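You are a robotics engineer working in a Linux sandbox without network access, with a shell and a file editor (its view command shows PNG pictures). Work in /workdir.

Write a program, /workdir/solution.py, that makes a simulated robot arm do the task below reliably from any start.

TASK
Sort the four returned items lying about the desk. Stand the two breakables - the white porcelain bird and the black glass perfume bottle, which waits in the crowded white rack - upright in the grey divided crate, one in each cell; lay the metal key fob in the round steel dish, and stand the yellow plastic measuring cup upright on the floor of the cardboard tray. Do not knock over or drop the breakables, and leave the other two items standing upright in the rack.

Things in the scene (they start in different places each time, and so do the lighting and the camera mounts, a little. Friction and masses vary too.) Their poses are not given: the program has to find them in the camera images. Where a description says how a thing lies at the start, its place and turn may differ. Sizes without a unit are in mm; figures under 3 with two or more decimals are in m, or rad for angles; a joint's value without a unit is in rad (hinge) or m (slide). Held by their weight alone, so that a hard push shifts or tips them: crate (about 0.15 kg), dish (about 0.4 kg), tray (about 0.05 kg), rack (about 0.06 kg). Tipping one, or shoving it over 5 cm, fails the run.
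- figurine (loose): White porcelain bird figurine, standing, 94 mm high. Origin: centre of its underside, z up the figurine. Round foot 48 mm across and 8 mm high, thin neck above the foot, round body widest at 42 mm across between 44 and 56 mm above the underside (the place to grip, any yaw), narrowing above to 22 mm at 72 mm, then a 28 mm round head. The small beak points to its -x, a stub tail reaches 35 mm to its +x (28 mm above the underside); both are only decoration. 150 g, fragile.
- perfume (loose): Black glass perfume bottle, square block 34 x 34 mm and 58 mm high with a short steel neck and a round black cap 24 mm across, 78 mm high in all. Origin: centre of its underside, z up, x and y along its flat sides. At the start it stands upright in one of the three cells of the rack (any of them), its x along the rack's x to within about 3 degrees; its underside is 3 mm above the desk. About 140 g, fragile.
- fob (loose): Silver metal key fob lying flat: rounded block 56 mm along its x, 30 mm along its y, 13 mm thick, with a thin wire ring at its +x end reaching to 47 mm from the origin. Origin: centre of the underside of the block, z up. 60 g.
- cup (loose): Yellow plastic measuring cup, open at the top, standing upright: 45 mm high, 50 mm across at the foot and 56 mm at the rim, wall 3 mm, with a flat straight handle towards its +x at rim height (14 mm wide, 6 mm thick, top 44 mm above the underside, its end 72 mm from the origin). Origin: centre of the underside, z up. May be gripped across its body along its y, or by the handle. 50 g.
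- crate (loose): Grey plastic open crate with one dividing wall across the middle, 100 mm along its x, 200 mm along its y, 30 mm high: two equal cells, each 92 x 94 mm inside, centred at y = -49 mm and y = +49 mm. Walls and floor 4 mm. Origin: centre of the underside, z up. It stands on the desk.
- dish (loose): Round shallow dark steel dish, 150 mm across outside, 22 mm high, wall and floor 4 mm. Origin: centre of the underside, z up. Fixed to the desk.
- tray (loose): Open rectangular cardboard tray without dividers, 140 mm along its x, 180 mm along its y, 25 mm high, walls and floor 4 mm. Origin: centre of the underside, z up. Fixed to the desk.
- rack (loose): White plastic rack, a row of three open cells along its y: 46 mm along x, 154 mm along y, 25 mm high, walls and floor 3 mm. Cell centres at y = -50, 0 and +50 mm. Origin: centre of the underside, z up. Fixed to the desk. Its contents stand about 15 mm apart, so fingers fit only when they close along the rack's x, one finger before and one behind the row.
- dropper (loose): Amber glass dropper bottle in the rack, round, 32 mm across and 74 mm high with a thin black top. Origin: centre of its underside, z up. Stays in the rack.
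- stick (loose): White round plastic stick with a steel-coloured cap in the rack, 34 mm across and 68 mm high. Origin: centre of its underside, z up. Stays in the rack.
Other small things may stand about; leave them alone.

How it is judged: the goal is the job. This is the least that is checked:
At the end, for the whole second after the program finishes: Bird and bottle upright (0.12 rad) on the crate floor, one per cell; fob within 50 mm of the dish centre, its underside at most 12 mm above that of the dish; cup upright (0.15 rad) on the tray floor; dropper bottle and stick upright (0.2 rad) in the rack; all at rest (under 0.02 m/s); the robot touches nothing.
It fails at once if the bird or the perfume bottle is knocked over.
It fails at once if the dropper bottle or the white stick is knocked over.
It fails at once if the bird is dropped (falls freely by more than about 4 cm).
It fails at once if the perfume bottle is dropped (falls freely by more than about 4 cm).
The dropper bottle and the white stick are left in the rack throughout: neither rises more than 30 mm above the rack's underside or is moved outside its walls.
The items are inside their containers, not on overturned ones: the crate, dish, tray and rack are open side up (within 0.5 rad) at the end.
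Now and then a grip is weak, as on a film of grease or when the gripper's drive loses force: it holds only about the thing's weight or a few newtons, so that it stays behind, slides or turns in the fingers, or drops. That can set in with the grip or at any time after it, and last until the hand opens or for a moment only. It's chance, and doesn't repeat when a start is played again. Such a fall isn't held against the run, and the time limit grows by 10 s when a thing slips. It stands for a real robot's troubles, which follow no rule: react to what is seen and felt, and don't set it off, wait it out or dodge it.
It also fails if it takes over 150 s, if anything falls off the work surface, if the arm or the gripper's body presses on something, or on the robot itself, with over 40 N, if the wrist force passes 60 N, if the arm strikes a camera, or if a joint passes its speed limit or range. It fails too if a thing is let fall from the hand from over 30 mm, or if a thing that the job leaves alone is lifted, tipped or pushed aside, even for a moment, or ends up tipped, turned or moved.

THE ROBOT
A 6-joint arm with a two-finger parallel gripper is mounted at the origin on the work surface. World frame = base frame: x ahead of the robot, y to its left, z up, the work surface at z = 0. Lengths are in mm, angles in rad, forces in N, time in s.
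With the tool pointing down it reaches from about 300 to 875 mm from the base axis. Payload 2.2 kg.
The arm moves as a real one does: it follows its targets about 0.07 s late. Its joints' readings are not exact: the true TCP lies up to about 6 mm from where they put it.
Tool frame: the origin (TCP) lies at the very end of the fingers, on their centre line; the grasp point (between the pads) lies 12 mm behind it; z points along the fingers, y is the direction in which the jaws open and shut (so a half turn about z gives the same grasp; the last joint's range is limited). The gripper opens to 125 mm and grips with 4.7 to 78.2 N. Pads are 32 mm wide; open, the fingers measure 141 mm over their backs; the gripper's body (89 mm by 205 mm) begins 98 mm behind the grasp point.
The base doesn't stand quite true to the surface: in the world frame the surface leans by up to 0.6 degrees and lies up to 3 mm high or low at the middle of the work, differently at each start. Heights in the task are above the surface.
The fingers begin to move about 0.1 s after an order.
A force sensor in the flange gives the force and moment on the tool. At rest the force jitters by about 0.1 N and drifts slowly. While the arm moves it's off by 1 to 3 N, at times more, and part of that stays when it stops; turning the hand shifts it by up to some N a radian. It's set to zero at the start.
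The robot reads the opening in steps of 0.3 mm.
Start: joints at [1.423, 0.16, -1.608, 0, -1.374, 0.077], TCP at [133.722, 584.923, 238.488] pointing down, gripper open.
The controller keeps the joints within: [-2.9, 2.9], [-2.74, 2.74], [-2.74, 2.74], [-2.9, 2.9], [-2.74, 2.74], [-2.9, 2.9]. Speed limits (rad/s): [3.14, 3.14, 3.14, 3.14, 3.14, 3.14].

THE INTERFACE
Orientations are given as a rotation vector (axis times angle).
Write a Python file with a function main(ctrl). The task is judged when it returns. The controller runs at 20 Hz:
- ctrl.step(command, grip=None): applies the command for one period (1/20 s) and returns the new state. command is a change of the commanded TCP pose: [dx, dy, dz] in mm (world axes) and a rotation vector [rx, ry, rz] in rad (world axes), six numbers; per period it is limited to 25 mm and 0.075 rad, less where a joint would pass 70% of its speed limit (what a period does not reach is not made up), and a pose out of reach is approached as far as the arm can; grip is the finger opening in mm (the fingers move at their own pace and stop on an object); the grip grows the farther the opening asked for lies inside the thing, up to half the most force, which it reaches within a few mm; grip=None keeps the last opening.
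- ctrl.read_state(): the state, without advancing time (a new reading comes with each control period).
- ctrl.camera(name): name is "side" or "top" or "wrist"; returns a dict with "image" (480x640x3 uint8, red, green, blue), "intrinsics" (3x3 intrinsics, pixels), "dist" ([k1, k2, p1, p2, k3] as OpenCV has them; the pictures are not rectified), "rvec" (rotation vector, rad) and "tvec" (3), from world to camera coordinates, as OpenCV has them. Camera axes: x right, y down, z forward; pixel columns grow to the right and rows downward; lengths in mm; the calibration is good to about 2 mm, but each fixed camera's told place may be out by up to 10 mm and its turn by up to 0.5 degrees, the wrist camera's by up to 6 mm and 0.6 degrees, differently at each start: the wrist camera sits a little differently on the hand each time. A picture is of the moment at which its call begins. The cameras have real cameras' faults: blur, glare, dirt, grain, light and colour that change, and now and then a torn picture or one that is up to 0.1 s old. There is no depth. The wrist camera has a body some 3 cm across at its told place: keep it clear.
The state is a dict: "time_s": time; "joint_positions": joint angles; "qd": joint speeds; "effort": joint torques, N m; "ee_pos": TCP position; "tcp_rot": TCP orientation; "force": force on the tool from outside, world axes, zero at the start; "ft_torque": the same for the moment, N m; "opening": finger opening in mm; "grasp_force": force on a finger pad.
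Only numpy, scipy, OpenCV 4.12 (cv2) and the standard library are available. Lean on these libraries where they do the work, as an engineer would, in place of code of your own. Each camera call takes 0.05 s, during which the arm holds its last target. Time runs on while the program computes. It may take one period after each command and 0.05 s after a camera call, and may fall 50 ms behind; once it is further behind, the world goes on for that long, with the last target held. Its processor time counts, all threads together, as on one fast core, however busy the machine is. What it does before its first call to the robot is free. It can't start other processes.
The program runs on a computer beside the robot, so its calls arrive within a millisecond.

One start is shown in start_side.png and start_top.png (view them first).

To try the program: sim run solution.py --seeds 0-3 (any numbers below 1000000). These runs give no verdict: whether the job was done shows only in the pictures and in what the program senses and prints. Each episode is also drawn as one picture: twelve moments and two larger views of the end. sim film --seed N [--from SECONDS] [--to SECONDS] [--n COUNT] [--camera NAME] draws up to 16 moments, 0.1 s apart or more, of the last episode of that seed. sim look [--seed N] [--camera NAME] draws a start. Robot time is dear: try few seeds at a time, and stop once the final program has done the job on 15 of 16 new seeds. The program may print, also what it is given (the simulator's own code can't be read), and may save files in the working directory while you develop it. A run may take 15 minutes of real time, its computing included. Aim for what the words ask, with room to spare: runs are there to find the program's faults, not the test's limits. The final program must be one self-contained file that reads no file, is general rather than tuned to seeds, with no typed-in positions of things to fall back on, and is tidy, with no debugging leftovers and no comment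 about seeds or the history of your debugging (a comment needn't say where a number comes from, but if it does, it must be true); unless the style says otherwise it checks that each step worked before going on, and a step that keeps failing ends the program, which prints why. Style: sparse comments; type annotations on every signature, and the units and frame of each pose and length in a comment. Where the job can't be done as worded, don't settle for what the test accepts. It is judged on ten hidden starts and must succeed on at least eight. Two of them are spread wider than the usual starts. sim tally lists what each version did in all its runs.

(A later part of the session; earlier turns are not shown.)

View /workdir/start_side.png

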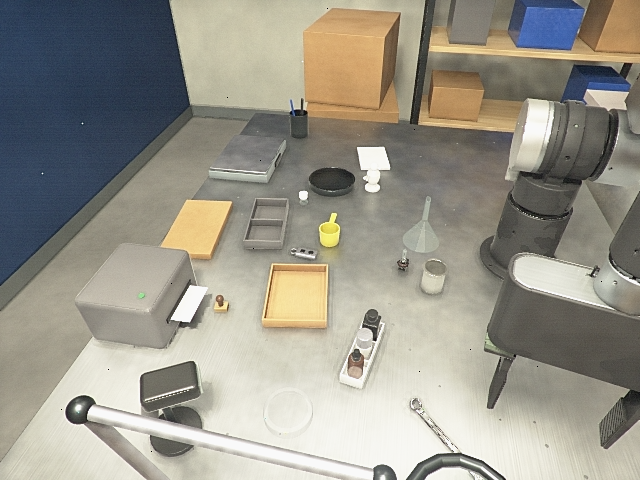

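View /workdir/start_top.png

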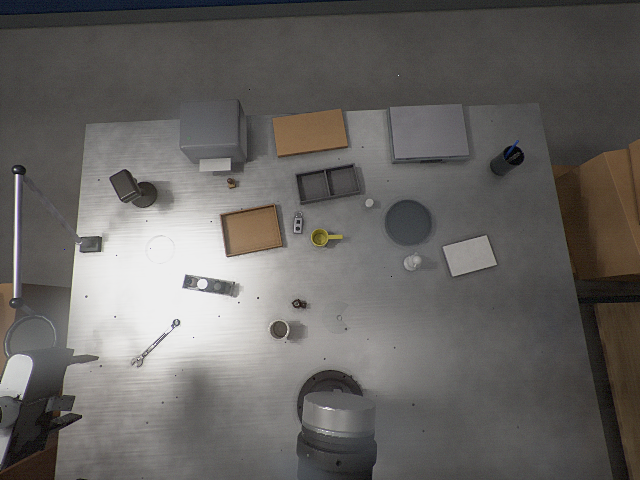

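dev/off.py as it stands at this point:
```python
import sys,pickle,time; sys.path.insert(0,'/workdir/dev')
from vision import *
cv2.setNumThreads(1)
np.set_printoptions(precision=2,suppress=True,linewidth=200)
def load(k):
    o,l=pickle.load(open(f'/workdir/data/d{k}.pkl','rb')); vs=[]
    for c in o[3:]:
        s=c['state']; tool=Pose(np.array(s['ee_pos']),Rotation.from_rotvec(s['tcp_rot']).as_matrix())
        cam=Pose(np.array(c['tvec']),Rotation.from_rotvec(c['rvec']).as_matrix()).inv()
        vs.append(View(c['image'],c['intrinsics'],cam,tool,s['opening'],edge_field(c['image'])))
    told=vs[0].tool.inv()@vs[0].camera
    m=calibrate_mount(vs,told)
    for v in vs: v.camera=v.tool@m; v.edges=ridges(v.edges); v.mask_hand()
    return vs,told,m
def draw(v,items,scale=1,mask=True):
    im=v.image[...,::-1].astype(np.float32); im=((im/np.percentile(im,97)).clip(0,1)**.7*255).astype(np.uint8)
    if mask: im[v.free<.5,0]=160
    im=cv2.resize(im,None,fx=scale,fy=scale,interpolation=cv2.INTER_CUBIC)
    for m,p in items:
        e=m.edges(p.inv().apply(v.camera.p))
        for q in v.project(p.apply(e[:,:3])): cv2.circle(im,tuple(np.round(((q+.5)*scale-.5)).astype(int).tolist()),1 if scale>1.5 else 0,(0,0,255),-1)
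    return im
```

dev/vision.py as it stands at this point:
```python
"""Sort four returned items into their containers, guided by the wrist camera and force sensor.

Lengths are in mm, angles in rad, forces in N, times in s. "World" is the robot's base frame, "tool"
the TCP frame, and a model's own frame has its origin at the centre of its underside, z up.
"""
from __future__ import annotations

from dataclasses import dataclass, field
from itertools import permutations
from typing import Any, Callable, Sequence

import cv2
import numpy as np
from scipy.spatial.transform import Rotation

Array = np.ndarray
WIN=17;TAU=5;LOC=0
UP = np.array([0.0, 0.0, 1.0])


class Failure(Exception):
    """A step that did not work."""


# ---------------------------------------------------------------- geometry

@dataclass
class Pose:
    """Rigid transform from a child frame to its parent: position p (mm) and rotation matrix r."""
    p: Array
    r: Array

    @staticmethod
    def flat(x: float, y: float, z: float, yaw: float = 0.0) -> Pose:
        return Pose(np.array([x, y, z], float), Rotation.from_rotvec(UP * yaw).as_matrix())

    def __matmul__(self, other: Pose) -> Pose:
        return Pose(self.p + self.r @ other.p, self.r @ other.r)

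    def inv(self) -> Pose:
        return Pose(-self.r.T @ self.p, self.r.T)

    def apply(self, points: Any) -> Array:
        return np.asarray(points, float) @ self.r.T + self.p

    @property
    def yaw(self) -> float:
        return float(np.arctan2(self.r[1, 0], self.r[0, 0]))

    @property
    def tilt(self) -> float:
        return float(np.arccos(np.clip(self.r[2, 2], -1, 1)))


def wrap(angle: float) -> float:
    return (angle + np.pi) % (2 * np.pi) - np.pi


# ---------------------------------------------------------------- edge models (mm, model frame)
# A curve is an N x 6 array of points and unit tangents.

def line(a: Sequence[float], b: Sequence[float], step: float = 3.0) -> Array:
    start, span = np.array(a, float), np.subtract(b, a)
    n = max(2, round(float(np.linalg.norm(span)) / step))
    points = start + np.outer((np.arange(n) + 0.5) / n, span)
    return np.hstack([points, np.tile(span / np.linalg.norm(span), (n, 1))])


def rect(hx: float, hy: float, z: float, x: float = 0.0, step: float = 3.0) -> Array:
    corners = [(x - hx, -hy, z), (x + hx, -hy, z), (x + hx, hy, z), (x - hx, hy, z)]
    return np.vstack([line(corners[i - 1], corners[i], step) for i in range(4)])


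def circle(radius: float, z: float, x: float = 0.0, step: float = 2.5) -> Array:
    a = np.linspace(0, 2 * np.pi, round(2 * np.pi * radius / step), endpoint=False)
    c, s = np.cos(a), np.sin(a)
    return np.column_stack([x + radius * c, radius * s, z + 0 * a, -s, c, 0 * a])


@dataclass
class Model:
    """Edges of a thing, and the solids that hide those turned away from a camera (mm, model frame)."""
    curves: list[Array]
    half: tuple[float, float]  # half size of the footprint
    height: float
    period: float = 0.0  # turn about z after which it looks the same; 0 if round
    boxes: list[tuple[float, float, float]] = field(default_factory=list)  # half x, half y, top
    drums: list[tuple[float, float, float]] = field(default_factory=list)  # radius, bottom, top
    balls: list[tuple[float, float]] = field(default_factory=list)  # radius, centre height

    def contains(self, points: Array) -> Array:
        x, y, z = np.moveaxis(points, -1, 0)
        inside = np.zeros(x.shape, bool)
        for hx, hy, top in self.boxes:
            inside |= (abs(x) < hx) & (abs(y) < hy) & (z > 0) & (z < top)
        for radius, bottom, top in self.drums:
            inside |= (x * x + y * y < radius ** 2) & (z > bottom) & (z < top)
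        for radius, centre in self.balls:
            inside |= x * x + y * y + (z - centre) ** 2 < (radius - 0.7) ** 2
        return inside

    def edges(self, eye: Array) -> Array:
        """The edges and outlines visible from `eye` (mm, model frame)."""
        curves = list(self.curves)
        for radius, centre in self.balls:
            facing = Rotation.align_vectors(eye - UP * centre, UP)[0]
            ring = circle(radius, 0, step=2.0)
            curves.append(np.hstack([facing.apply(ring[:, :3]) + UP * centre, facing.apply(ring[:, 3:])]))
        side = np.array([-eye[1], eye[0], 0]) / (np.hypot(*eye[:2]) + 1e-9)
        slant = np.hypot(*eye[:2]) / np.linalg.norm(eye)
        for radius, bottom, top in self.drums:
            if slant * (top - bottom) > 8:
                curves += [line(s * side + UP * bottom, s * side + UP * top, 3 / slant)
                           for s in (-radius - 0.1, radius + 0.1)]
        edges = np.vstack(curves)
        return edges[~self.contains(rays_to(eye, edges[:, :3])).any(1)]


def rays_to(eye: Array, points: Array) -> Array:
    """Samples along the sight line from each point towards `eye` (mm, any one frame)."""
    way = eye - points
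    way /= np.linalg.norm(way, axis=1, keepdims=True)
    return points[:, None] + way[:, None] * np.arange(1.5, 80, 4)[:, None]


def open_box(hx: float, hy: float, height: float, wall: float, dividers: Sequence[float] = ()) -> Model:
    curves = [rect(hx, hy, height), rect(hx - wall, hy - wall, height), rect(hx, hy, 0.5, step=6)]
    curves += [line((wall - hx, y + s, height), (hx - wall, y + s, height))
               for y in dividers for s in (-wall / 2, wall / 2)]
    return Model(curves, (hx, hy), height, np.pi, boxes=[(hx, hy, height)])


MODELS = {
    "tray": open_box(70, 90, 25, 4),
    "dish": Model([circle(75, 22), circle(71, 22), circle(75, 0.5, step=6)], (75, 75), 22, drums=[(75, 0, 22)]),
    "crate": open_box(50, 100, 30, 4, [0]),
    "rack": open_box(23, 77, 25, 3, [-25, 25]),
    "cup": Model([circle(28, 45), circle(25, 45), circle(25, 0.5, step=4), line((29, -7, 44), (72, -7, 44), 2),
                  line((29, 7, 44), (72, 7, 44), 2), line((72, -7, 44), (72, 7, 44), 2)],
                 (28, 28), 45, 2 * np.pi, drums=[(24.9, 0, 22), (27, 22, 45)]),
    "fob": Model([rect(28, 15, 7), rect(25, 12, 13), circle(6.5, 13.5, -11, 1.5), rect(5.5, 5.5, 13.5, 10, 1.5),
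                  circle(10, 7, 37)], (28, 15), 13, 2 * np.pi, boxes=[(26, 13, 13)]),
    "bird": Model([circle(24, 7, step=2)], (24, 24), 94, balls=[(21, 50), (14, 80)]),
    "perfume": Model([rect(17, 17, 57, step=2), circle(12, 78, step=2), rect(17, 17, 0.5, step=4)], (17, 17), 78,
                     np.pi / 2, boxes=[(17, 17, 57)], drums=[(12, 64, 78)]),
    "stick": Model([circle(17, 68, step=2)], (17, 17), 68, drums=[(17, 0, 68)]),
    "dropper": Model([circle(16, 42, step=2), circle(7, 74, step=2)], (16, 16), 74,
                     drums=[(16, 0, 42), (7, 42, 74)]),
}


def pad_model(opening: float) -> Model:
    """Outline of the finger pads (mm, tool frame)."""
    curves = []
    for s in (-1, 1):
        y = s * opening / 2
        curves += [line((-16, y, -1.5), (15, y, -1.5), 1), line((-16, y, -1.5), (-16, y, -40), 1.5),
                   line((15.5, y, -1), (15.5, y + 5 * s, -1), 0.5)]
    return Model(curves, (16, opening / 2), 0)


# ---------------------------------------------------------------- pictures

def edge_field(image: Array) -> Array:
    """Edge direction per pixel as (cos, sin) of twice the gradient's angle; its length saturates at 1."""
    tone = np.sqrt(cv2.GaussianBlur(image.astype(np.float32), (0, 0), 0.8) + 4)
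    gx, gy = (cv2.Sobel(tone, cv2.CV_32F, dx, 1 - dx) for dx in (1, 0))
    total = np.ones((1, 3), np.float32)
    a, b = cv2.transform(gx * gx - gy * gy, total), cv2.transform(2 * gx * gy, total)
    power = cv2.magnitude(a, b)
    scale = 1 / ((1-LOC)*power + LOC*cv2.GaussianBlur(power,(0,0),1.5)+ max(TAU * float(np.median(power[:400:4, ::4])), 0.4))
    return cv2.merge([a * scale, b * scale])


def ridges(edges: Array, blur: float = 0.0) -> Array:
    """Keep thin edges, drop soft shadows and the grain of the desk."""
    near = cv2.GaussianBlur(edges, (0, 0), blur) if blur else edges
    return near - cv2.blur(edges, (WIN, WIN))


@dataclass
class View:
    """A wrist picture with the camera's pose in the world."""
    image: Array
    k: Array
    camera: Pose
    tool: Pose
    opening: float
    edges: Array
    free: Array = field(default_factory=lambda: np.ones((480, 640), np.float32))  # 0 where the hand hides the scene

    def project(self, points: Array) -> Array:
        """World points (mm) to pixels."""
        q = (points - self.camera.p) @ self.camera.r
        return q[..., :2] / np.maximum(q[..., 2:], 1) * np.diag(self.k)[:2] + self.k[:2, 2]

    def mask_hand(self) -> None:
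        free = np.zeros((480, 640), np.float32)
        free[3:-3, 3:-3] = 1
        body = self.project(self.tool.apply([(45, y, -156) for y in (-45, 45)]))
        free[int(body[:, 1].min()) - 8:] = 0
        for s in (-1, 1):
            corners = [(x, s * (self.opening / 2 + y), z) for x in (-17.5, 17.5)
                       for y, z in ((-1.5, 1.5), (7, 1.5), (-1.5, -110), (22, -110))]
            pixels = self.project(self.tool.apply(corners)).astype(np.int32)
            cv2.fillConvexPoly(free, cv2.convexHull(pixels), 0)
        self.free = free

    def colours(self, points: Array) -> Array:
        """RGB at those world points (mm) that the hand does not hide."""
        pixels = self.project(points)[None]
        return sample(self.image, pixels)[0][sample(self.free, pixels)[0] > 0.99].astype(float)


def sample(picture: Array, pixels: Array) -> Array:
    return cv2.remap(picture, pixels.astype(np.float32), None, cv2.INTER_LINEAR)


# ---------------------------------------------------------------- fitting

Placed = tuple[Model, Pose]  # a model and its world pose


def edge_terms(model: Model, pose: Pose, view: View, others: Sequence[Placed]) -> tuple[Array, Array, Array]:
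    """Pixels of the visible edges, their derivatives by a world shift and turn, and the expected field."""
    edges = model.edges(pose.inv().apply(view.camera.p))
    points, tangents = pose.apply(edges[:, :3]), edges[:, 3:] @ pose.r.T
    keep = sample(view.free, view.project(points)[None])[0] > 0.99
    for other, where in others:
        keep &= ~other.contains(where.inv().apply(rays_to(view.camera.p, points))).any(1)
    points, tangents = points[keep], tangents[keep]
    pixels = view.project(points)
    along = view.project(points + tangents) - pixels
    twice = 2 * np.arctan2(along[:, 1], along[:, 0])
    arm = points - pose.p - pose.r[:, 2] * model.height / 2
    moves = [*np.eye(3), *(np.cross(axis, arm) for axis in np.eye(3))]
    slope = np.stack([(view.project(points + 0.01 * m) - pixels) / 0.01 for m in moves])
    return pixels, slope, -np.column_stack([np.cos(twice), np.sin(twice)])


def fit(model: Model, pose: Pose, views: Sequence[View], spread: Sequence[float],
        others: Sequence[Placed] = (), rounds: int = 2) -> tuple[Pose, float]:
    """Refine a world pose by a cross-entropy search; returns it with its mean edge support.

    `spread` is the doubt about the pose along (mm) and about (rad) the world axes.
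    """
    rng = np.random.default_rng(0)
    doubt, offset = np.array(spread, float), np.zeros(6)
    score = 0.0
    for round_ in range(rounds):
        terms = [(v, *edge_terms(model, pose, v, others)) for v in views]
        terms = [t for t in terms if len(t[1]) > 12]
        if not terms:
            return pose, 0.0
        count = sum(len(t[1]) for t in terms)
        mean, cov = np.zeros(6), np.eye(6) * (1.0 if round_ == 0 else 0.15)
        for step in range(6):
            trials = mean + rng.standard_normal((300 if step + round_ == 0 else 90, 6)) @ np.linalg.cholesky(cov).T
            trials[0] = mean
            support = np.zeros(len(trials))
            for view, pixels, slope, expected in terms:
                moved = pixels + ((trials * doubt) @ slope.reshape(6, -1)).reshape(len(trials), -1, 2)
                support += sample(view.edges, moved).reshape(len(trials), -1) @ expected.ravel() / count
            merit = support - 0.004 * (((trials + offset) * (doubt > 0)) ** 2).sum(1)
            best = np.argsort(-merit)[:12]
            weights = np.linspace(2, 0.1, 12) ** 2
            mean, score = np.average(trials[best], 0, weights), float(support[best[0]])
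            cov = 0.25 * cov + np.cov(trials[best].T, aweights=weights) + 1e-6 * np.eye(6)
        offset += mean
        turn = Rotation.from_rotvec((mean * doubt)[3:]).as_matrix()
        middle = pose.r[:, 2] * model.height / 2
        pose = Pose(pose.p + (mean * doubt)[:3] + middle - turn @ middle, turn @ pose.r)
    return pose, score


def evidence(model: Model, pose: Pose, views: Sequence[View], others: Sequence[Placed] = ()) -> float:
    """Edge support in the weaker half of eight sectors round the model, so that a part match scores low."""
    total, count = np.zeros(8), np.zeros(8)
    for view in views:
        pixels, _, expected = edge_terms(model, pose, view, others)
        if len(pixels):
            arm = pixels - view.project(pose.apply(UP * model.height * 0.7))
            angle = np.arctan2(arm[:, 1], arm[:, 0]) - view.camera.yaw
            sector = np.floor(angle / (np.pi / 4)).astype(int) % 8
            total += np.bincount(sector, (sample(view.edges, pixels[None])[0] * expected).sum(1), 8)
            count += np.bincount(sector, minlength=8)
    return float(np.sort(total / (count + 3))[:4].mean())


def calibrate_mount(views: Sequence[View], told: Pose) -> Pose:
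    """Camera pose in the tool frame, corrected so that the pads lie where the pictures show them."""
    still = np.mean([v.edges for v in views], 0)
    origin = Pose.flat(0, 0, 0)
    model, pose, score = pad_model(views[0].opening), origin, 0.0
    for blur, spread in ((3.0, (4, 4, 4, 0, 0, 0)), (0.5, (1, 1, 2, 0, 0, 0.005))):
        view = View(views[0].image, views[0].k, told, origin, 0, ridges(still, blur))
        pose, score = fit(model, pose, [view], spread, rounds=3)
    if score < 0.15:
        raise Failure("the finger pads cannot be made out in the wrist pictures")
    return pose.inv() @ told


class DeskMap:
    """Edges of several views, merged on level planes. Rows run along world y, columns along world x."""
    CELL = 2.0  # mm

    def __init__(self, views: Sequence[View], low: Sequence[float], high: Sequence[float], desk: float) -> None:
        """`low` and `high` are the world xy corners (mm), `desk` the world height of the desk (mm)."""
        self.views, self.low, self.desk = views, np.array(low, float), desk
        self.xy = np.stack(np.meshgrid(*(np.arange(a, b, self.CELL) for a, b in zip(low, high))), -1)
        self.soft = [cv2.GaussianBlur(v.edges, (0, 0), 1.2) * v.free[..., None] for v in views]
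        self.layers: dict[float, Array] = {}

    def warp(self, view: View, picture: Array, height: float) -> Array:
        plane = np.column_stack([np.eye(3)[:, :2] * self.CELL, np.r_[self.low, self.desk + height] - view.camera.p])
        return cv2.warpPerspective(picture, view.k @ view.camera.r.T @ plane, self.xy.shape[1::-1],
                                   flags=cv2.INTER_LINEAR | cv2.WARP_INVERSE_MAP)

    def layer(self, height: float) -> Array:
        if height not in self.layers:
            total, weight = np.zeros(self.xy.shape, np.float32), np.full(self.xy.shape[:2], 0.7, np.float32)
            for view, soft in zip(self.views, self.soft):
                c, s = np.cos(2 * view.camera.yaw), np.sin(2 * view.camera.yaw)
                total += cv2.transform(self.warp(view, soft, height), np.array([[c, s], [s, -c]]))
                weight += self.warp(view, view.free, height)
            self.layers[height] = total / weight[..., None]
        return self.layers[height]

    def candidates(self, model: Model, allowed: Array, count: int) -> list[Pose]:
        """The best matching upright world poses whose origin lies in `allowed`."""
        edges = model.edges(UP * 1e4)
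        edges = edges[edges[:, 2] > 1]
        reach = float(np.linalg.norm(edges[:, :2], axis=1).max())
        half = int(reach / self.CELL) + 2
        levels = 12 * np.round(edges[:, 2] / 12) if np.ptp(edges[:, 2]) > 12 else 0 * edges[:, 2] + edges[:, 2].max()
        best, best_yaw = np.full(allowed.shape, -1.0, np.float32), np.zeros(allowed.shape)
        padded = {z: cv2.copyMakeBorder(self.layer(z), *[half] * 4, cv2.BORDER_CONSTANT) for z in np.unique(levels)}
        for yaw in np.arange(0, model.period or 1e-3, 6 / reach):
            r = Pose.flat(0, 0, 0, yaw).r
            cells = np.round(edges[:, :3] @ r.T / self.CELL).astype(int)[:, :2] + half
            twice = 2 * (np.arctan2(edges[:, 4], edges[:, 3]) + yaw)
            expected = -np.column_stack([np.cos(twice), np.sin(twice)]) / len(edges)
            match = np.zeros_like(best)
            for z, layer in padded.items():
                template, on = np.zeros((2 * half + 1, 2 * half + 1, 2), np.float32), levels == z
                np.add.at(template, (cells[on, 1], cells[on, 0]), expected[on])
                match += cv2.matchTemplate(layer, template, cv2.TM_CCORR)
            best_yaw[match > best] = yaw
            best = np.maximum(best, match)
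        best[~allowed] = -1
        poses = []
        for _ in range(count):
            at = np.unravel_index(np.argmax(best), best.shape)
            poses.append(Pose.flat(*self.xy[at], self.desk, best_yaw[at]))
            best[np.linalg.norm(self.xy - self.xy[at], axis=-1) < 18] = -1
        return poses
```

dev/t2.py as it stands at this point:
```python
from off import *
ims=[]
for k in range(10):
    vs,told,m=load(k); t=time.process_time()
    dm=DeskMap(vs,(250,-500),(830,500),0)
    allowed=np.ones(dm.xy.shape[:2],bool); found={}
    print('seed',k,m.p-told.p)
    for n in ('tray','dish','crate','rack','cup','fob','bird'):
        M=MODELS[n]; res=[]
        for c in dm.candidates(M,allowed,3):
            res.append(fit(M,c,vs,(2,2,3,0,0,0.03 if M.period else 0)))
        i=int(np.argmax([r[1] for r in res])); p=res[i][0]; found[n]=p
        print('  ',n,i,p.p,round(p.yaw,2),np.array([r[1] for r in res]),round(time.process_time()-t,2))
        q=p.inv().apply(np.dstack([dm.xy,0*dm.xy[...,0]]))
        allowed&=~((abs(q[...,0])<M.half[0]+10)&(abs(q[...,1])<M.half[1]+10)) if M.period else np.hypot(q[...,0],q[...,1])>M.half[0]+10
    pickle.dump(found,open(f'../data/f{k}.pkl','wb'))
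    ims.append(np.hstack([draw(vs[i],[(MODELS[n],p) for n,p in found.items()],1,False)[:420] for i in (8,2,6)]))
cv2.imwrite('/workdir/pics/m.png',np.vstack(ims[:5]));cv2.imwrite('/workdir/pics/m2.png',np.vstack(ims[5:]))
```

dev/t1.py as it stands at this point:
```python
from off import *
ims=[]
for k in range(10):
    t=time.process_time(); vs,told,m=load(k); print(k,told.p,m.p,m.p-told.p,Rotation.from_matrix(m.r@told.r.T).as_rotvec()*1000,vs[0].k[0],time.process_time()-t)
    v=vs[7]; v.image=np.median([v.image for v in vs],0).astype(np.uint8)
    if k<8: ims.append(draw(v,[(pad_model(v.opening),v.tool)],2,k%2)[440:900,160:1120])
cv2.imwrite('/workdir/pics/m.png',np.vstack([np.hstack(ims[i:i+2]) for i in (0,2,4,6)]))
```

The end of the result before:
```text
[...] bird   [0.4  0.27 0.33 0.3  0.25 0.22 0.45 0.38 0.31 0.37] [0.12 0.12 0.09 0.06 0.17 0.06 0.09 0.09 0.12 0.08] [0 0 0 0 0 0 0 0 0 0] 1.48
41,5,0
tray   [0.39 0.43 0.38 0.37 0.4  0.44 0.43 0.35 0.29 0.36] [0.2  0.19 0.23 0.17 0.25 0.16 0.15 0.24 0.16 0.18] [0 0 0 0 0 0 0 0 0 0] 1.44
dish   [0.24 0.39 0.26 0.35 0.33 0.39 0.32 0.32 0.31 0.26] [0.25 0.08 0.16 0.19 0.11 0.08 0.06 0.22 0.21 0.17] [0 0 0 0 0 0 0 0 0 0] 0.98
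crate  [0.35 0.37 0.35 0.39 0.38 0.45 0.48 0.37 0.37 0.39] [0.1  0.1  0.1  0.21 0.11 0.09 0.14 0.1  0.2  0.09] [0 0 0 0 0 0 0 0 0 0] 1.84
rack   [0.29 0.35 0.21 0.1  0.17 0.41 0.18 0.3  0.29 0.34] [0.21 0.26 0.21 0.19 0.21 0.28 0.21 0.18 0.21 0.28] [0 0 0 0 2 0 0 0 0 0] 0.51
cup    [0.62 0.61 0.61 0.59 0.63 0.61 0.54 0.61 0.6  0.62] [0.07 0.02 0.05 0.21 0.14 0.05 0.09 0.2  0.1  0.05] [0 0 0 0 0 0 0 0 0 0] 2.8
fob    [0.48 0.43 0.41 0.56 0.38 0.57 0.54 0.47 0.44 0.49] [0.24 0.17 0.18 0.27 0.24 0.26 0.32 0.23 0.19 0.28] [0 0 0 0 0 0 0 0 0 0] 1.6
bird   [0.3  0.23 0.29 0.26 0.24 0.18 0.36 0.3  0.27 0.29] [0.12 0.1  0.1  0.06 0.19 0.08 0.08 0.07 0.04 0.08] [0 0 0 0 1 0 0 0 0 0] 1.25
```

```bash
cd /workdir/dev; python3 - <<'E'
s=open('vision.py').read()
s=s.replace("WIN=17;TAU=5;LOC=0\n","").replace("(WIN, WIN)","(41, 41)")
a=s.index("    scale = 1 / ((1-LOC)"); b=s.index("    return cv2.merge")
s=s[:a]+"""    grain = max(2.5 * float(np.median(power[:400:4, ::4])), 0.4)
    scale = 1 / (0.1 * power + 0.9 * cv2.GaussianBlur(power, (0, 0), 1.5) + grain)
"""+s[b:]
s=s.replace("merit = support - 0.004","merit = support - 0.008")
open('vision.py','w').write(s)
E
cat > t4.py <<'E'
from off import *
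ims=[]
for k in range(10):
    vs,told,m=load(k); truth=pickle.load(open(f'../data/f{k}.pkl','rb'))
    if k==4: truth['rack']=Pose.flat(445,250,0)
    dm=DeskMap(vs,(250,-500),(830,500),0)
    allowed=np.ones(dm.xy.shape[:2],bool); print(k); best={}
    for n in ('dish','stick','dropper','perfume'):
        M=MODELS[n]; res=[]
        for c in dm.candidates(M,allowed,4):
            p,s=fit(M,c,vs,(2,2,3,0,0,0.03 if M.period else 0)); res.append((evidence(M,p,vs),p))
        print('  ',n,*[f"{e:.2f} {(p.p if n=='dish' else truth['rack'].inv().apply(p.p)).round(0)}" for e,p in res])
        best[n]=max([r for r in res],key=lambda r:r[0]+(np.linalg.norm(r[1].p-truth['rack'].p)<60))[1]
    r=truth['rack']
    if k<6:
      order=np.argsort([np.linalg.norm(v.project(r.p)-(320,230)) for v in vs])[:4]
      ims.append(np.hstack([cv2.getRectSubPix(draw(vs[i],[(MODELS[n],p) for n,p in best.items()],2.7,False),(480,300),tuple(vs[i].project(r.p+UP*40)*2.7)) for i in order]))
cv2.imwrite('/workdir/pics/m.png',np.vstack(ims))
E
python3 t4.py
```

View /workdir/pics/m.png

```text
0
   dish 0.35 [585. 377.   5.] 0.30 [596. 362.  -3.] 0.04 [602. 118.  -1.] 0.04 [591.  76.  -1.]
   stick 0.30 [ -1. -51.  -2.] 0.37 [-1. -2.  1.] 0.13 [ 2. 48. -9.] 0.08 [336. 222.  -5.]
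   dropper 0.31 [-1. 49. -0.] 0.09 [-132.   87.    3.] 0.11 [  50. -196.   -4.] 0.04 [  67. -111.   -6.]
   perfume 0.40 [ -0. -50.   3.] 0.18 [ 2. 50. -6.] 0.01 [350. 287.  -5.] 0.14 [-120.   85.   -5.]
1
   dish 0.53 [ 562. -316.    1.] 0.13 [ 580. -331.   -2.] 0.07 [609. -85.  -0.] 0.05 [ 611. -179.    1.]
   stick 0.34 [ 1.  0. -3.] 0.23 [ 1. 53.  1.] 0.20 [ -2. -48. -12.] -0.05 [ 263. -611.   -3.]
   dropper 0.40 [  0. -50.  -3.] 0.11 [  13. -139.   -4.] 0.02 [ 276. -612.   -2.] 0.09 [-261.   39.   -6.]
   perfume 0.59 [1. 0. 0.] 0.17 [ -2. -47.  -7.] -0.02 [-196. -608.   -4.] 0.01 [-208. -543.   -3.]
2
   dish 0.30 [496. 211.   2.] 0.18 [493. 193.  -5.] 0.06 [ 582. -318.   -1.] 0.06 [ 576. -348.    1.]
   stick 0.36 [ 2. -1.  6.] 0.29 [-1. 51.  4.] 0.22 [  6. -55.   1.] 0.05 [-67. 253.  -0.]
   dropper 0.39 [ -1. -50.  -3.] 0.04 [-79. 248.   4.] 0.10 [156. -49.  -3.] 0.07 [-23. 615.   3.]
   perfume 0.55 [-1. 51.  3.] 0.24 [  2. -51.  -1.] 0.10 [383. 325.   3.] -0.01 [412. 421.   1.]
3
   dish 0.51 [ 527. -302.   -2.] 0.19 [ 517. -319.   -4.] 0.06 [643.  20.  -0.] 0.05 [ 384. -320.   -1.]
   stick 0.26 [ 0. 50.  0.] 0.24 [ -9. 669.  -0.] 0.21 [-3.  3.  1.] 0.11 [ 112. -121.   -1.]
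   dropper 0.32 [  0. -49.  -3.] 0.25 [  0. 672.  -1.] 0.14 [ 46. 240.   1.] 0.10 [7. 0. 3.]
   perfume 0.44 [-0. -0.  3.] 0.07 [-367.    5.    3.] 0.22 [ -3. -48.  -6.] 0.17 [  4. 669.  -3.]
4
   dish 0.33 [582. 282.   2.] 0.17 [604. 285.  -1.] 0.10 [582. 262.  -1.] 0.06 [ 575. -346.   -1.]
   stick 0.38 [-15.  -3.  -2.] 0.29 [-109. -535.    1.] 0.21 [-35.  96.  -1.] 0.10 [296.  39.  -1.]
   dropper 0.33 [-41.  95.   3.] 0.18 [-116. -542.    3.] 0.06 [-21.   6.   5.] 0.11 [ 157. -433.    0.]
   perfume 0.48 [-15.  -4.   1.] 0.12 [297.  43.   3.] 0.17 [298. 109.   0.] 0.20 [-37.  97.  -1.]
5
   dish 0.40 [686.   1.   3.] 0.07 [522. 335.  -2.] 0.12 [693. -17.  -3.] 0.06 [516. 294.  -1.]
   stick 0.32 [-0. 50. -1.] 0.35 [ 1.  1. -1.] 0.16 [ -1. -54.  -6.] 0.11 [ -6. -18.  -2.]
   dropper 0.31 [ -1. -48.  -2.] 0.19 [ 3. 56.  2.] 0.25 [  6. -11.  -4.] 0.15 [  70. -253.   -4.]
   perfume 0.40 [ 1. 49.  0.] 0.33 [ -4. -50.  -3.] 0.20 [ 1.  4. -5.] 0.04 [-276. -313.    2.]
6
   dish 0.37 [612. -18.   4.] 0.10 [633. -19.  -1.] 0.06 [556. 358.  -1.] 0.05 [562. 315.  -0.]
   stick 0.33 [  1. -49.  -6.] 0.03 [ 223. -401.   -5.] 0.14 [-1. 50. -4.] 0.24 [ -30. -154.   -3.]
   dropper 0.40 [ 2. 48. -1.] 0.03 [ 135. -337.   -3.] 0.11 [155. -36.   1.] 0.09 [ -34. -147.   -1.]
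   perfume 0.42 [  2. -49.   3.] 0.00 [-239. -378.   -2.] 0.01 [-248. -313.   -0.] 0.18 [-1. 50. -7.]
7
   dish 0.47 [560. 411.   5.] 0.24 [543. 407.  -4.] 0.09 [560. 391.   0.] 0.01 [ 532. -421.   -2.]
   stick 0.29 [  1. -50.   2.] 0.35 [ 0. 49. -6.] 0.20 [ 45. 558.  -8.] 0.16 [ 26. 715.  -4.]
   dropper 0.38 [ 0. -3.  0.] 0.24 [ 43. 567.  -2.] 0.08 [-45. 354.   2.] 0.09 [149.  69.  -4.]
   perfume 0.47 [  0. -50.   0.] 0.25 [ 5. -3. -5.] 0.10 [431. 455.   3.] 0.13 [ 30. 713.  -4.]
8
   dish 0.36 [ 559. -296.    0.] 0.26 [ 576. -285.   -4.] 0.02 [ 388. -325.    1.] 0.05 [ 438. -462.    1.]
   stick 0.27 [ -5. 525.   1.] 0.20 [-2.  2.  2.] 0.41 [-1. 51.  4.] 0.10 [ 208. -212.   -4.]
   dropper 0.35 [ -0. -50.  -3.] 0.11 [ 219. -216.    2.] 0.14 [  1. 521.   1.] 0.04 [146. 150.   3.]
   perfume 0.36 [-0.  2. -1.] 0.27 [ -5. -49.  -3.] 0.09 [ 208. -210.   -0.] 0.05 [-252. -187.   -1.]
9
   dish 0.32 [620. 301.  -1.] 0.22 [628. 287.  -5.] 0.04 [ 577. -215.    2.] 0.05 [641.  66.  -3.]
   stick 0.51 [ -1. -49.   4.] 0.22 [-1.  1. -1.] 0.25 [ 6. 47. -4.] 0.04 [-131.  712.   -2.]
   dropper 0.41 [-1. 49. -5.] 0.15 [-143.  351.   -5.] 0.02 [ 37. 559.  -1.] 0.17 [-3. -4.  4.]
   perfume 0.44 [0. 1. 2.] 0.02 [317. 589.  -3.] 0.23 [ 2. 55. -6.] 0.03 [310. 523.  -1.]
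```

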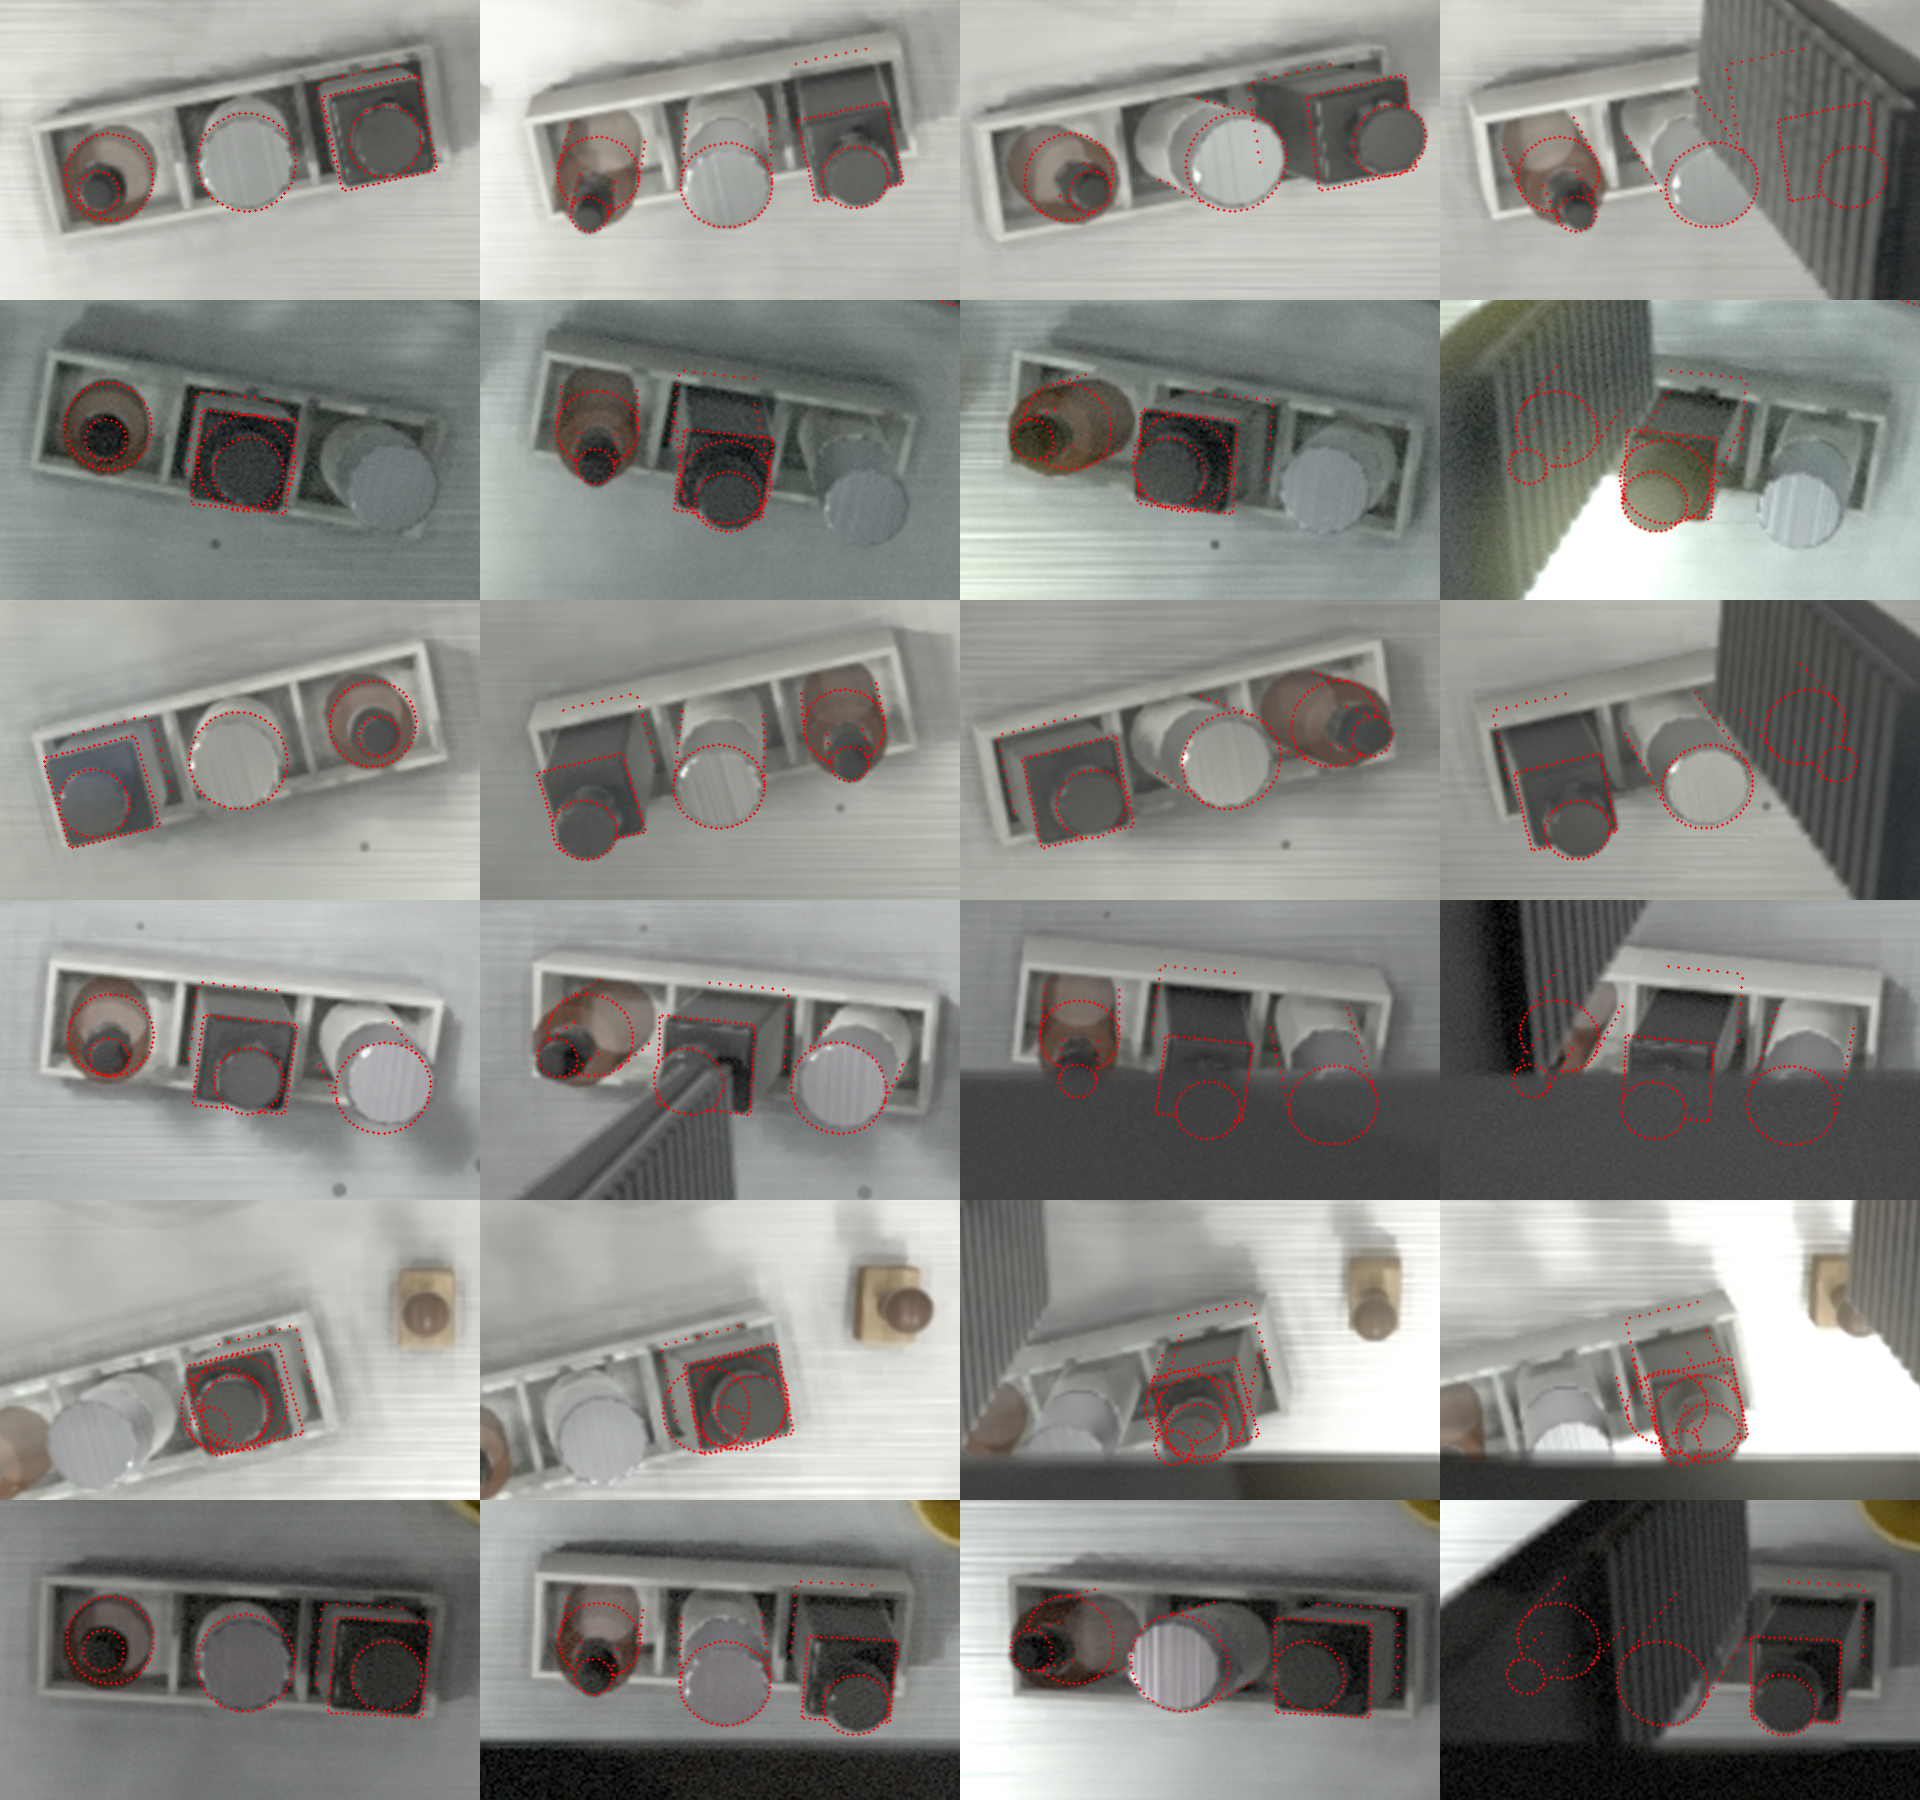

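```bash
cd /workdir/dev; python3 - <<'E'
s=open('vision.py').read()
s=s.replace('"stick": Model([circle(17, 68, step=2)], (17, 17), 68, drums=[(17, 0, 68)])','"stick": Model([circle(16, 68, step=2)], (17, 17), 68, drums=[(16, 0, 68)])')
s=s.replace('''Model([circle(16, 42, step=2), circle(7, 74, step=2)], (16, 16), 74,
                     drums=[(16, 0, 42), (7, 42, 74)])''','''Model([circle(16, 46, step=2), circle(6.5, 73, step=2)], (16, 16), 74,
                     drums=[(16, 0, 46), (6.5, 46, 73)])''')
s=s.replace("circle(12, 78, step=2), rect(17, 17, 0.5, step=4)], (17, 17), 78,\n                     np.pi / 2,","circle(12, 78, step=2)], (17, 17), 78, np.pi / 2,\n                    ")
s=s.replace('''    def edges(self, eye''','''    def distance(self, points: Array) -> Array:
        """Signed level distance of points from the footprint (mm, model frame)."""
        if not self.boxes:
            return np.hypot(points[..., 0], points[..., 1]) - self.half[0]
        return (abs(points[..., :2]) - self.half).max(-1)

    def edges(self, eye''')
s+='''
    def outside(self, things: Sequence[Placed], margin: float) -> Array:
        """Cells farther than `margin` (mm) from the footprints of `things`."""
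        cells = np.dstack([self.xy, np.full(self.xy.shape[:2], self.desk)])
        clear = np.ones(self.xy.shape[:2], bool)
        for model, pose in things:
            clear &= model.distance(pose.inv().apply(cells)) > margin
        return clear

    def matches(self, model: Model, allowed: Array, count: int = 3) -> list[tuple[float, Pose]]:
        """Refined candidates as (evidence, world pose), the best first."""
        spread = (2, 2, 3, 0, 0, 0.03 if model.period else 0)
        poses = [fit(model, pose, self.views, spread)[0] for pose in self.candidates(model, allowed, count)]
        return sorted(((evidence(model, pose, self.views), pose) for pose in poses), key=lambda m: -m[0])


def rack_round(perfume: Pose, views: Sequence[View]) -> tuple[float, dict[str, Pose]]:
    """The best supported rack and contents that have the bottle at `perfume` (world), with their evidence."""
    options = []
    for turn in (0.0, np.pi / 2):
        for cells in permutations((-50, 0, 50)):
            rack = perfume @ Pose.flat(0, 0, 0, turn) @ Pose.flat(0, -cells[0], -3)
            poses = {"rack": rack, "dropper": rack @ Pose.flat(0, cells[1], 3), "stick": rack @ Pose.flat(0, cells[2], 3)}
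            total = 0.0
            for name in ("dropper", "stick"):
                poses[name] = fit(MODELS[name], poses[name], views, (2, 2, 0, 0, 0, 0), rounds=1)[0]
                total += evidence(MODELS[name], poses[name], views)
            options.append((total, poses))
    total, poses = max(options, key=lambda option: option[0])
    poses["perfume"] = perfume
    contents = [(MODELS[name], pose) for name, pose in poses.items() if name != "rack"]
    poses["rack"] = fit(MODELS["rack"], poses["rack"], views, (1.5, 1.5, 2, 0, 0, 0.03), contents)[0]
    return total / 2, poses


def find_things(desk_map: DeskMap) -> dict[str, Pose]:
    """World poses of all the things of the task."""
    radius = np.linalg.norm(desk_map.xy, axis=-1)
    allowed = (radius > REACH[0]) & (radius < REACH[1])
    found: dict[str, Pose] = {}
    for name in ("cup", "tray", "dish", "crate", "perfume", "fob", "bird"):
        matches = desk_map.matches(MODELS[name], allowed)
        if name == "perfume":
            racks = [(own, *rack_round(pose, desk_map.views)) for own, pose in matches if own >= 0.7 * matches[0][0]]
            own, rest, poses = max(racks, key=lambda r: r[0] + r[1])
            score = (own + rest) / 2
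        else:
            score, poses = matches[0][0], {name: matches[0][1]}
        print(f"{name}: at {poses[name].p.round(1)}, evidence {[round(m[0], 2) for m in matches]} {score:.2f}")
        if score < MIN_EVIDENCE:
            raise Failure(f"the {name} was not found")
        found.update(poses)
        allowed &= desk_map.outside([(MODELS[n], p) for n, p in poses.items()], 10)
    return found
'''
s=s.replace("\n\nclass Failure","REACH = (320.0, 850.0)  # mm from the base axis\nMIN_EVIDENCE = 0.13\n\n\nclass Failure",1)
open('vision.py','w').write(s)
E
cat > t5.py <<'E'
from off import *
ims=[]
for k in range(10):
    vs,told,m=load(k); t=time.process_time()
    dm=DeskMap(vs,(200,-560),(830,560),0)
    f=find_things(dm); print(k,time.process_time()-t,f['rack'].p,f['rack'].yaw,*[f['rack'].inv().apply(f[n].p) for n in('perfume','stick','dropper')])
    b=np.max([np.linalg.norm(dm.layer(z),axis=-1) for z in (12.,24.,36.,48.,60.)],0)
    ims.append(np.clip(b.T[::-1,::-1]*400,0,255).astype(np.uint8))
cv2.imwrite('/workdir/pics/m.png',np.vstack([np.hstack(ims[i:i+3]) for i in (0,3,6)]))
E
python3 t5.py
```

View /workdir/pics/m.png

```text
cup: at [543.3 -78.6   3.5], evidence [0.64, 0.18, 0.01] 0.64
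tray: at [597.1  98.5   6.1], evidence [0.57, 0.2, 0.19] 0.57
dish: at [585.  376.6   5.5], evidence [0.35, 0.3, 0.03] 0.35
crate: at [ 557.  -292.4    1.6], evidence [0.54, 0.18, 0.15] 0.54
perfume: at [456.8 -32.2   6.9], evidence [0.36, 0.23, 0.15] 0.44
fob: at [ 391.7 -159.5    4.7], evidence [0.61, 0.25, 0.16] 0.61
bird: at [468.7 225.1   6.1], evidence [0.46, 0.13, 0.04] 0.46
0 7.839472306000001 [448.13  16.99   5.36] 0.17705429885918905 [ -0.17 -49.94   1.52] [-0.91 -2.44  1.52] [-0.03 48.76  1.52]
cup: at [443.5 -59.8   3.5], evidence [0.76, 0.18, 0.16] 0.76
tray: at [ 610.  -105.9    2.7], evidence [0.58, 0.22, 0.16] 0.58
dish: at [ 562.5 -316.4    0.7], evidence [0.53, 0.13, 0.02] 0.53
crate: at [669.5 179.2  -2.1], evidence [0.46, 0.1, 0.07] 0.46
perfume: at [ 436.  -201.9    4.1], evidence [0.64, 0.15, -0.01] 0.53
fob: at [519.9 163.8   3.4], evidence [0.51, 0.2, -0.04] 0.51
bird: at [507.  365.8  -0.2], evidence [0.32, 0.12, 0.08] 0.32
1 7.619550548999998 [ 436.8  -202.32    3.89] 2.9554615859885573 [ 0.88 -0.21  0.17] [ 0.49 52.18  0.17] [  0.52 -49.89   0.17]
cup: at [485.4  74.8   3.6], evidence [0.63, 0.21, -0.01] 0.63
tray: at [ 577.5 -340.7    0.5], evidence [0.43, 0.24, 0.19] 0.43
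dish: at [495.9 211.5   2.2], evidence [0.3, 0.18, 0.03] 0.30
crate: at [680.8 -25.1   0.8], evidence [0.42, 0.16, 0.09] 0.42
perfume: at [427.2 -98.2   2.9], evidence [0.57, 0.22, 0.09] 0.53
fob: at [360.1 333.3   4.5], evidence [0.42, 0.23, 0.19] 0.42
bird: at [ 533.4 -171.4    1.1], evidence [0.37, 0.1, 0.03] 0.37
2 7.776371998000002 [ 438.5  -147.37   -0.01] 0.23331908854059194 [ 0.36 50.5   2.87] [0.95 0.54 2.87] [ -0.13 -50.68   2.87]
cup: at [ 286.6 -358.2   -2.1], evidence [0.72, 0.17, 0.16] 0.72
tray: at [647.1  -0.2   1.7], evidence [0.57, 0.23, 0.15] 0.57
dish: at [ 527.5 -302.3   -2.1], evidence [0.51, 0.19, 0.05] 0.51
crate: at [504.9 396.2  -0.8], evidence [0.51, 0.28, 0.14] 0.51
perfume: at [381.7 311.5   2.3], evidence [0.49, 0.18, 0.08] 0.48
fob: at [501.4 211.8   0.8], evidence [0.73, 0.32, 0.04] 0.73
bird: at [ 509.6 -174.     1.2], evidence [0.35, 0.07, 0.06] 0.35
3 7.452398477999999 [382.04 311.17   0.97] 3.024156648015806 [ 0.35 -0.32  1.3 ] [-0.7  49.62  1.3 ] [  0.24 -50.32   1.3 ]
cup: at [ 320.9 -291.6    6. ], evidence [0.73, 0.17, 0.12] 0.73
tray: at [ 574.6 -325.5    4.8], evidence [0.62, 0.32, 0.1] 0.62
dish: at [582.2 282.2   1.8], evidence [0.33, 0.17, 0.1] 0.33
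crate: at [614.1   0.    5. ], evidence [0.51, 0.1, 0.09] 0.51
perfume: at [429.4 246.6   0.9], evidence [0.47, 0.16, 0.11] 0.36
fob: at [499.2 111.6   6. ], evidence [0.47, 0.29, 0.27] 0.47
bird: at [493.  -16.2   2.9], evidence [0.29, 0.1, 0.06] 0.29
4 7.6677914890000025 [415.78 295.61  -3.4 ] 0.236582328388887 [  1.78 -50.88   4.31] [0.56 3.96 4.31] [ 0.14 51.41  4.31]
cup: at [ 518.9 -101.6    1.1], evidence [0.71, 0.2, 0.03] 0.71
tray: at [516.9 315.9   3.8], evidence [0.62, 0.22, -0.02] 0.62
dish: at [686.5   1.3   2.5], evidence [0.4, 0.12, 0.03] 0.40
crate: at [ 626.9 -243.8   -2.1], evidence [0.65, 0.13, 0.11] 0.65
perfume: at [444.2 -53.    3.2], evidence [0.48, 0.24, 0.2] 0.46
fob: at [382.3 269.8   4.5], evidence [0.73, 0.32, 0.01] 0.73
bird: at [ 462.9 -250.3    2.1], evidence [0.27, 0.06, 0.04] 0.27
5 7.807041817999995 [447.86  -4.28   2.67] -0.058266444611641204 [ -0.77 -48.89   0.52] [-1.6  -0.32  0.52] [ 0.64 48.46  0.52]
cup: at [504.  167.2   4.7], evidence [0.61, 0.2, 0.14] 0.61
tray: at [559.1 337.    5.4], evidence [0.57, 0.2, 0.1] 0.57
dish: at [611.6 -17.9   4. ], evidence [0.37, 0.1, 0.02] 0.37
crate: at [ 593.  -293.9    2.2], evidence [0.7, 0.21, 0.08] 0.70
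perfume: at [455.8  68.6   7.5], evidence [0.43, 0.02, 0.01] 0.41
fob: at [ 407.9 -185.5    5.9], evidence [0.74, 0.38, 0.17] 0.74
bird: at [361.8 372.    1.1], evidence [0.52, 0.11, 0.01] 0.52
6 7.7002741980000025 [450.58  20.13   5.93] 3.0070214839559797 [  1.31 -48.7    1.6 ] [2.35 0.6  1.6 ] [ 2.44 48.43  1.6 ]
cup: at [326.9 303.9   3.9], evidence [0.66, 0.22, 0.14] 0.66
tray: at [682.3 -76.2   4.2], evidence [0.42, 0.26, 0.0] 0.42
dish: at [559.9 410.7   5.2], evidence [0.47, 0.24, 0.09] 0.47
crate: at [ 577.7 -389.1   -0.3], evidence [0.45, 0.19, 0.13] 0.45
perfume: at [ 445.4 -304.1    2.2], evidence [0.49, 0.22, 0.1] 0.45
fob: at [546.7 -54.7   3.9], evidence [0.52, 0.25, 0.21] 0.52
bird: at [434.1  11.9   2.8], evidence [0.32, 0.11, 0.02] 0.32
7 7.632280409000003 [ 432.97 -254.31    1.8 ] 0.24812458581322736 [ -0.17 -51.31   0.37] [-0.41 50.18  0.37] [-0.22 -3.4   0.37]
cup: at [ 390.5 -316.6    4.1], evidence [0.65, 0.2, -0.01] 0.65
tray: at [656.5 237.8   1.2], evidence [0.33, 0.22, 0.14] 0.33
dish: at [ 558.7 -295.8    0.1], evidence [0.36, 0.26, 0.06] 0.36
crate: at [665.8 -57.8   0. ], evidence [0.42, 0.26, 0.13] 0.42
perfume: at [468.2 203.2   2. ], evidence [0.37, 0.27, 0.1] 0.37
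fob: at [553.5 -78.3   2.5], evidence [0.43, 0.22, 0.01] 0.43
bird: at [340.2 319.9  -1.7], evidence [0.39, 0.06, 0.0] 0.39
8 8.32373137799999 [468.12 204.66   1.4 ] 2.991066527998381 [-0.27  1.45  0.65] [-0.24 49.72  0.65] [  1.52 -51.09   0.65]
cup: at [460.1 300.4  -0.3], evidence [0.7, 0.17, 0.01] 0.70
tray: at [637.7  46.4   2.5], evidence [0.46, 0.2, 0.16] 0.46
dish: at [619.8 301.4  -1.1], evidence [0.32, 0.22, 0.04] 0.32
crate: at [ 597.7 -241.5    0.4], evidence [0.59, 0.1, 0.08] 0.59
perfume: at [ 487.7 -258.2    3.8], evidence [0.51, 0.19, 0.01] 0.53
fob: at [442.4  98.8   2.8], evidence [0.65, 0.38, 0.08] 0.65
bird: at [496.2 -55.5   1.1], evidence [0.43, 0.08, 0.07] 0.43
9 8.007726927999997 [ 487.5  -259.13    2.26] 0.09877501981746842 [0.25 0.96 1.57] [ -1.59 -48.38   1.57] [-0.21 49.39  1.57]
```

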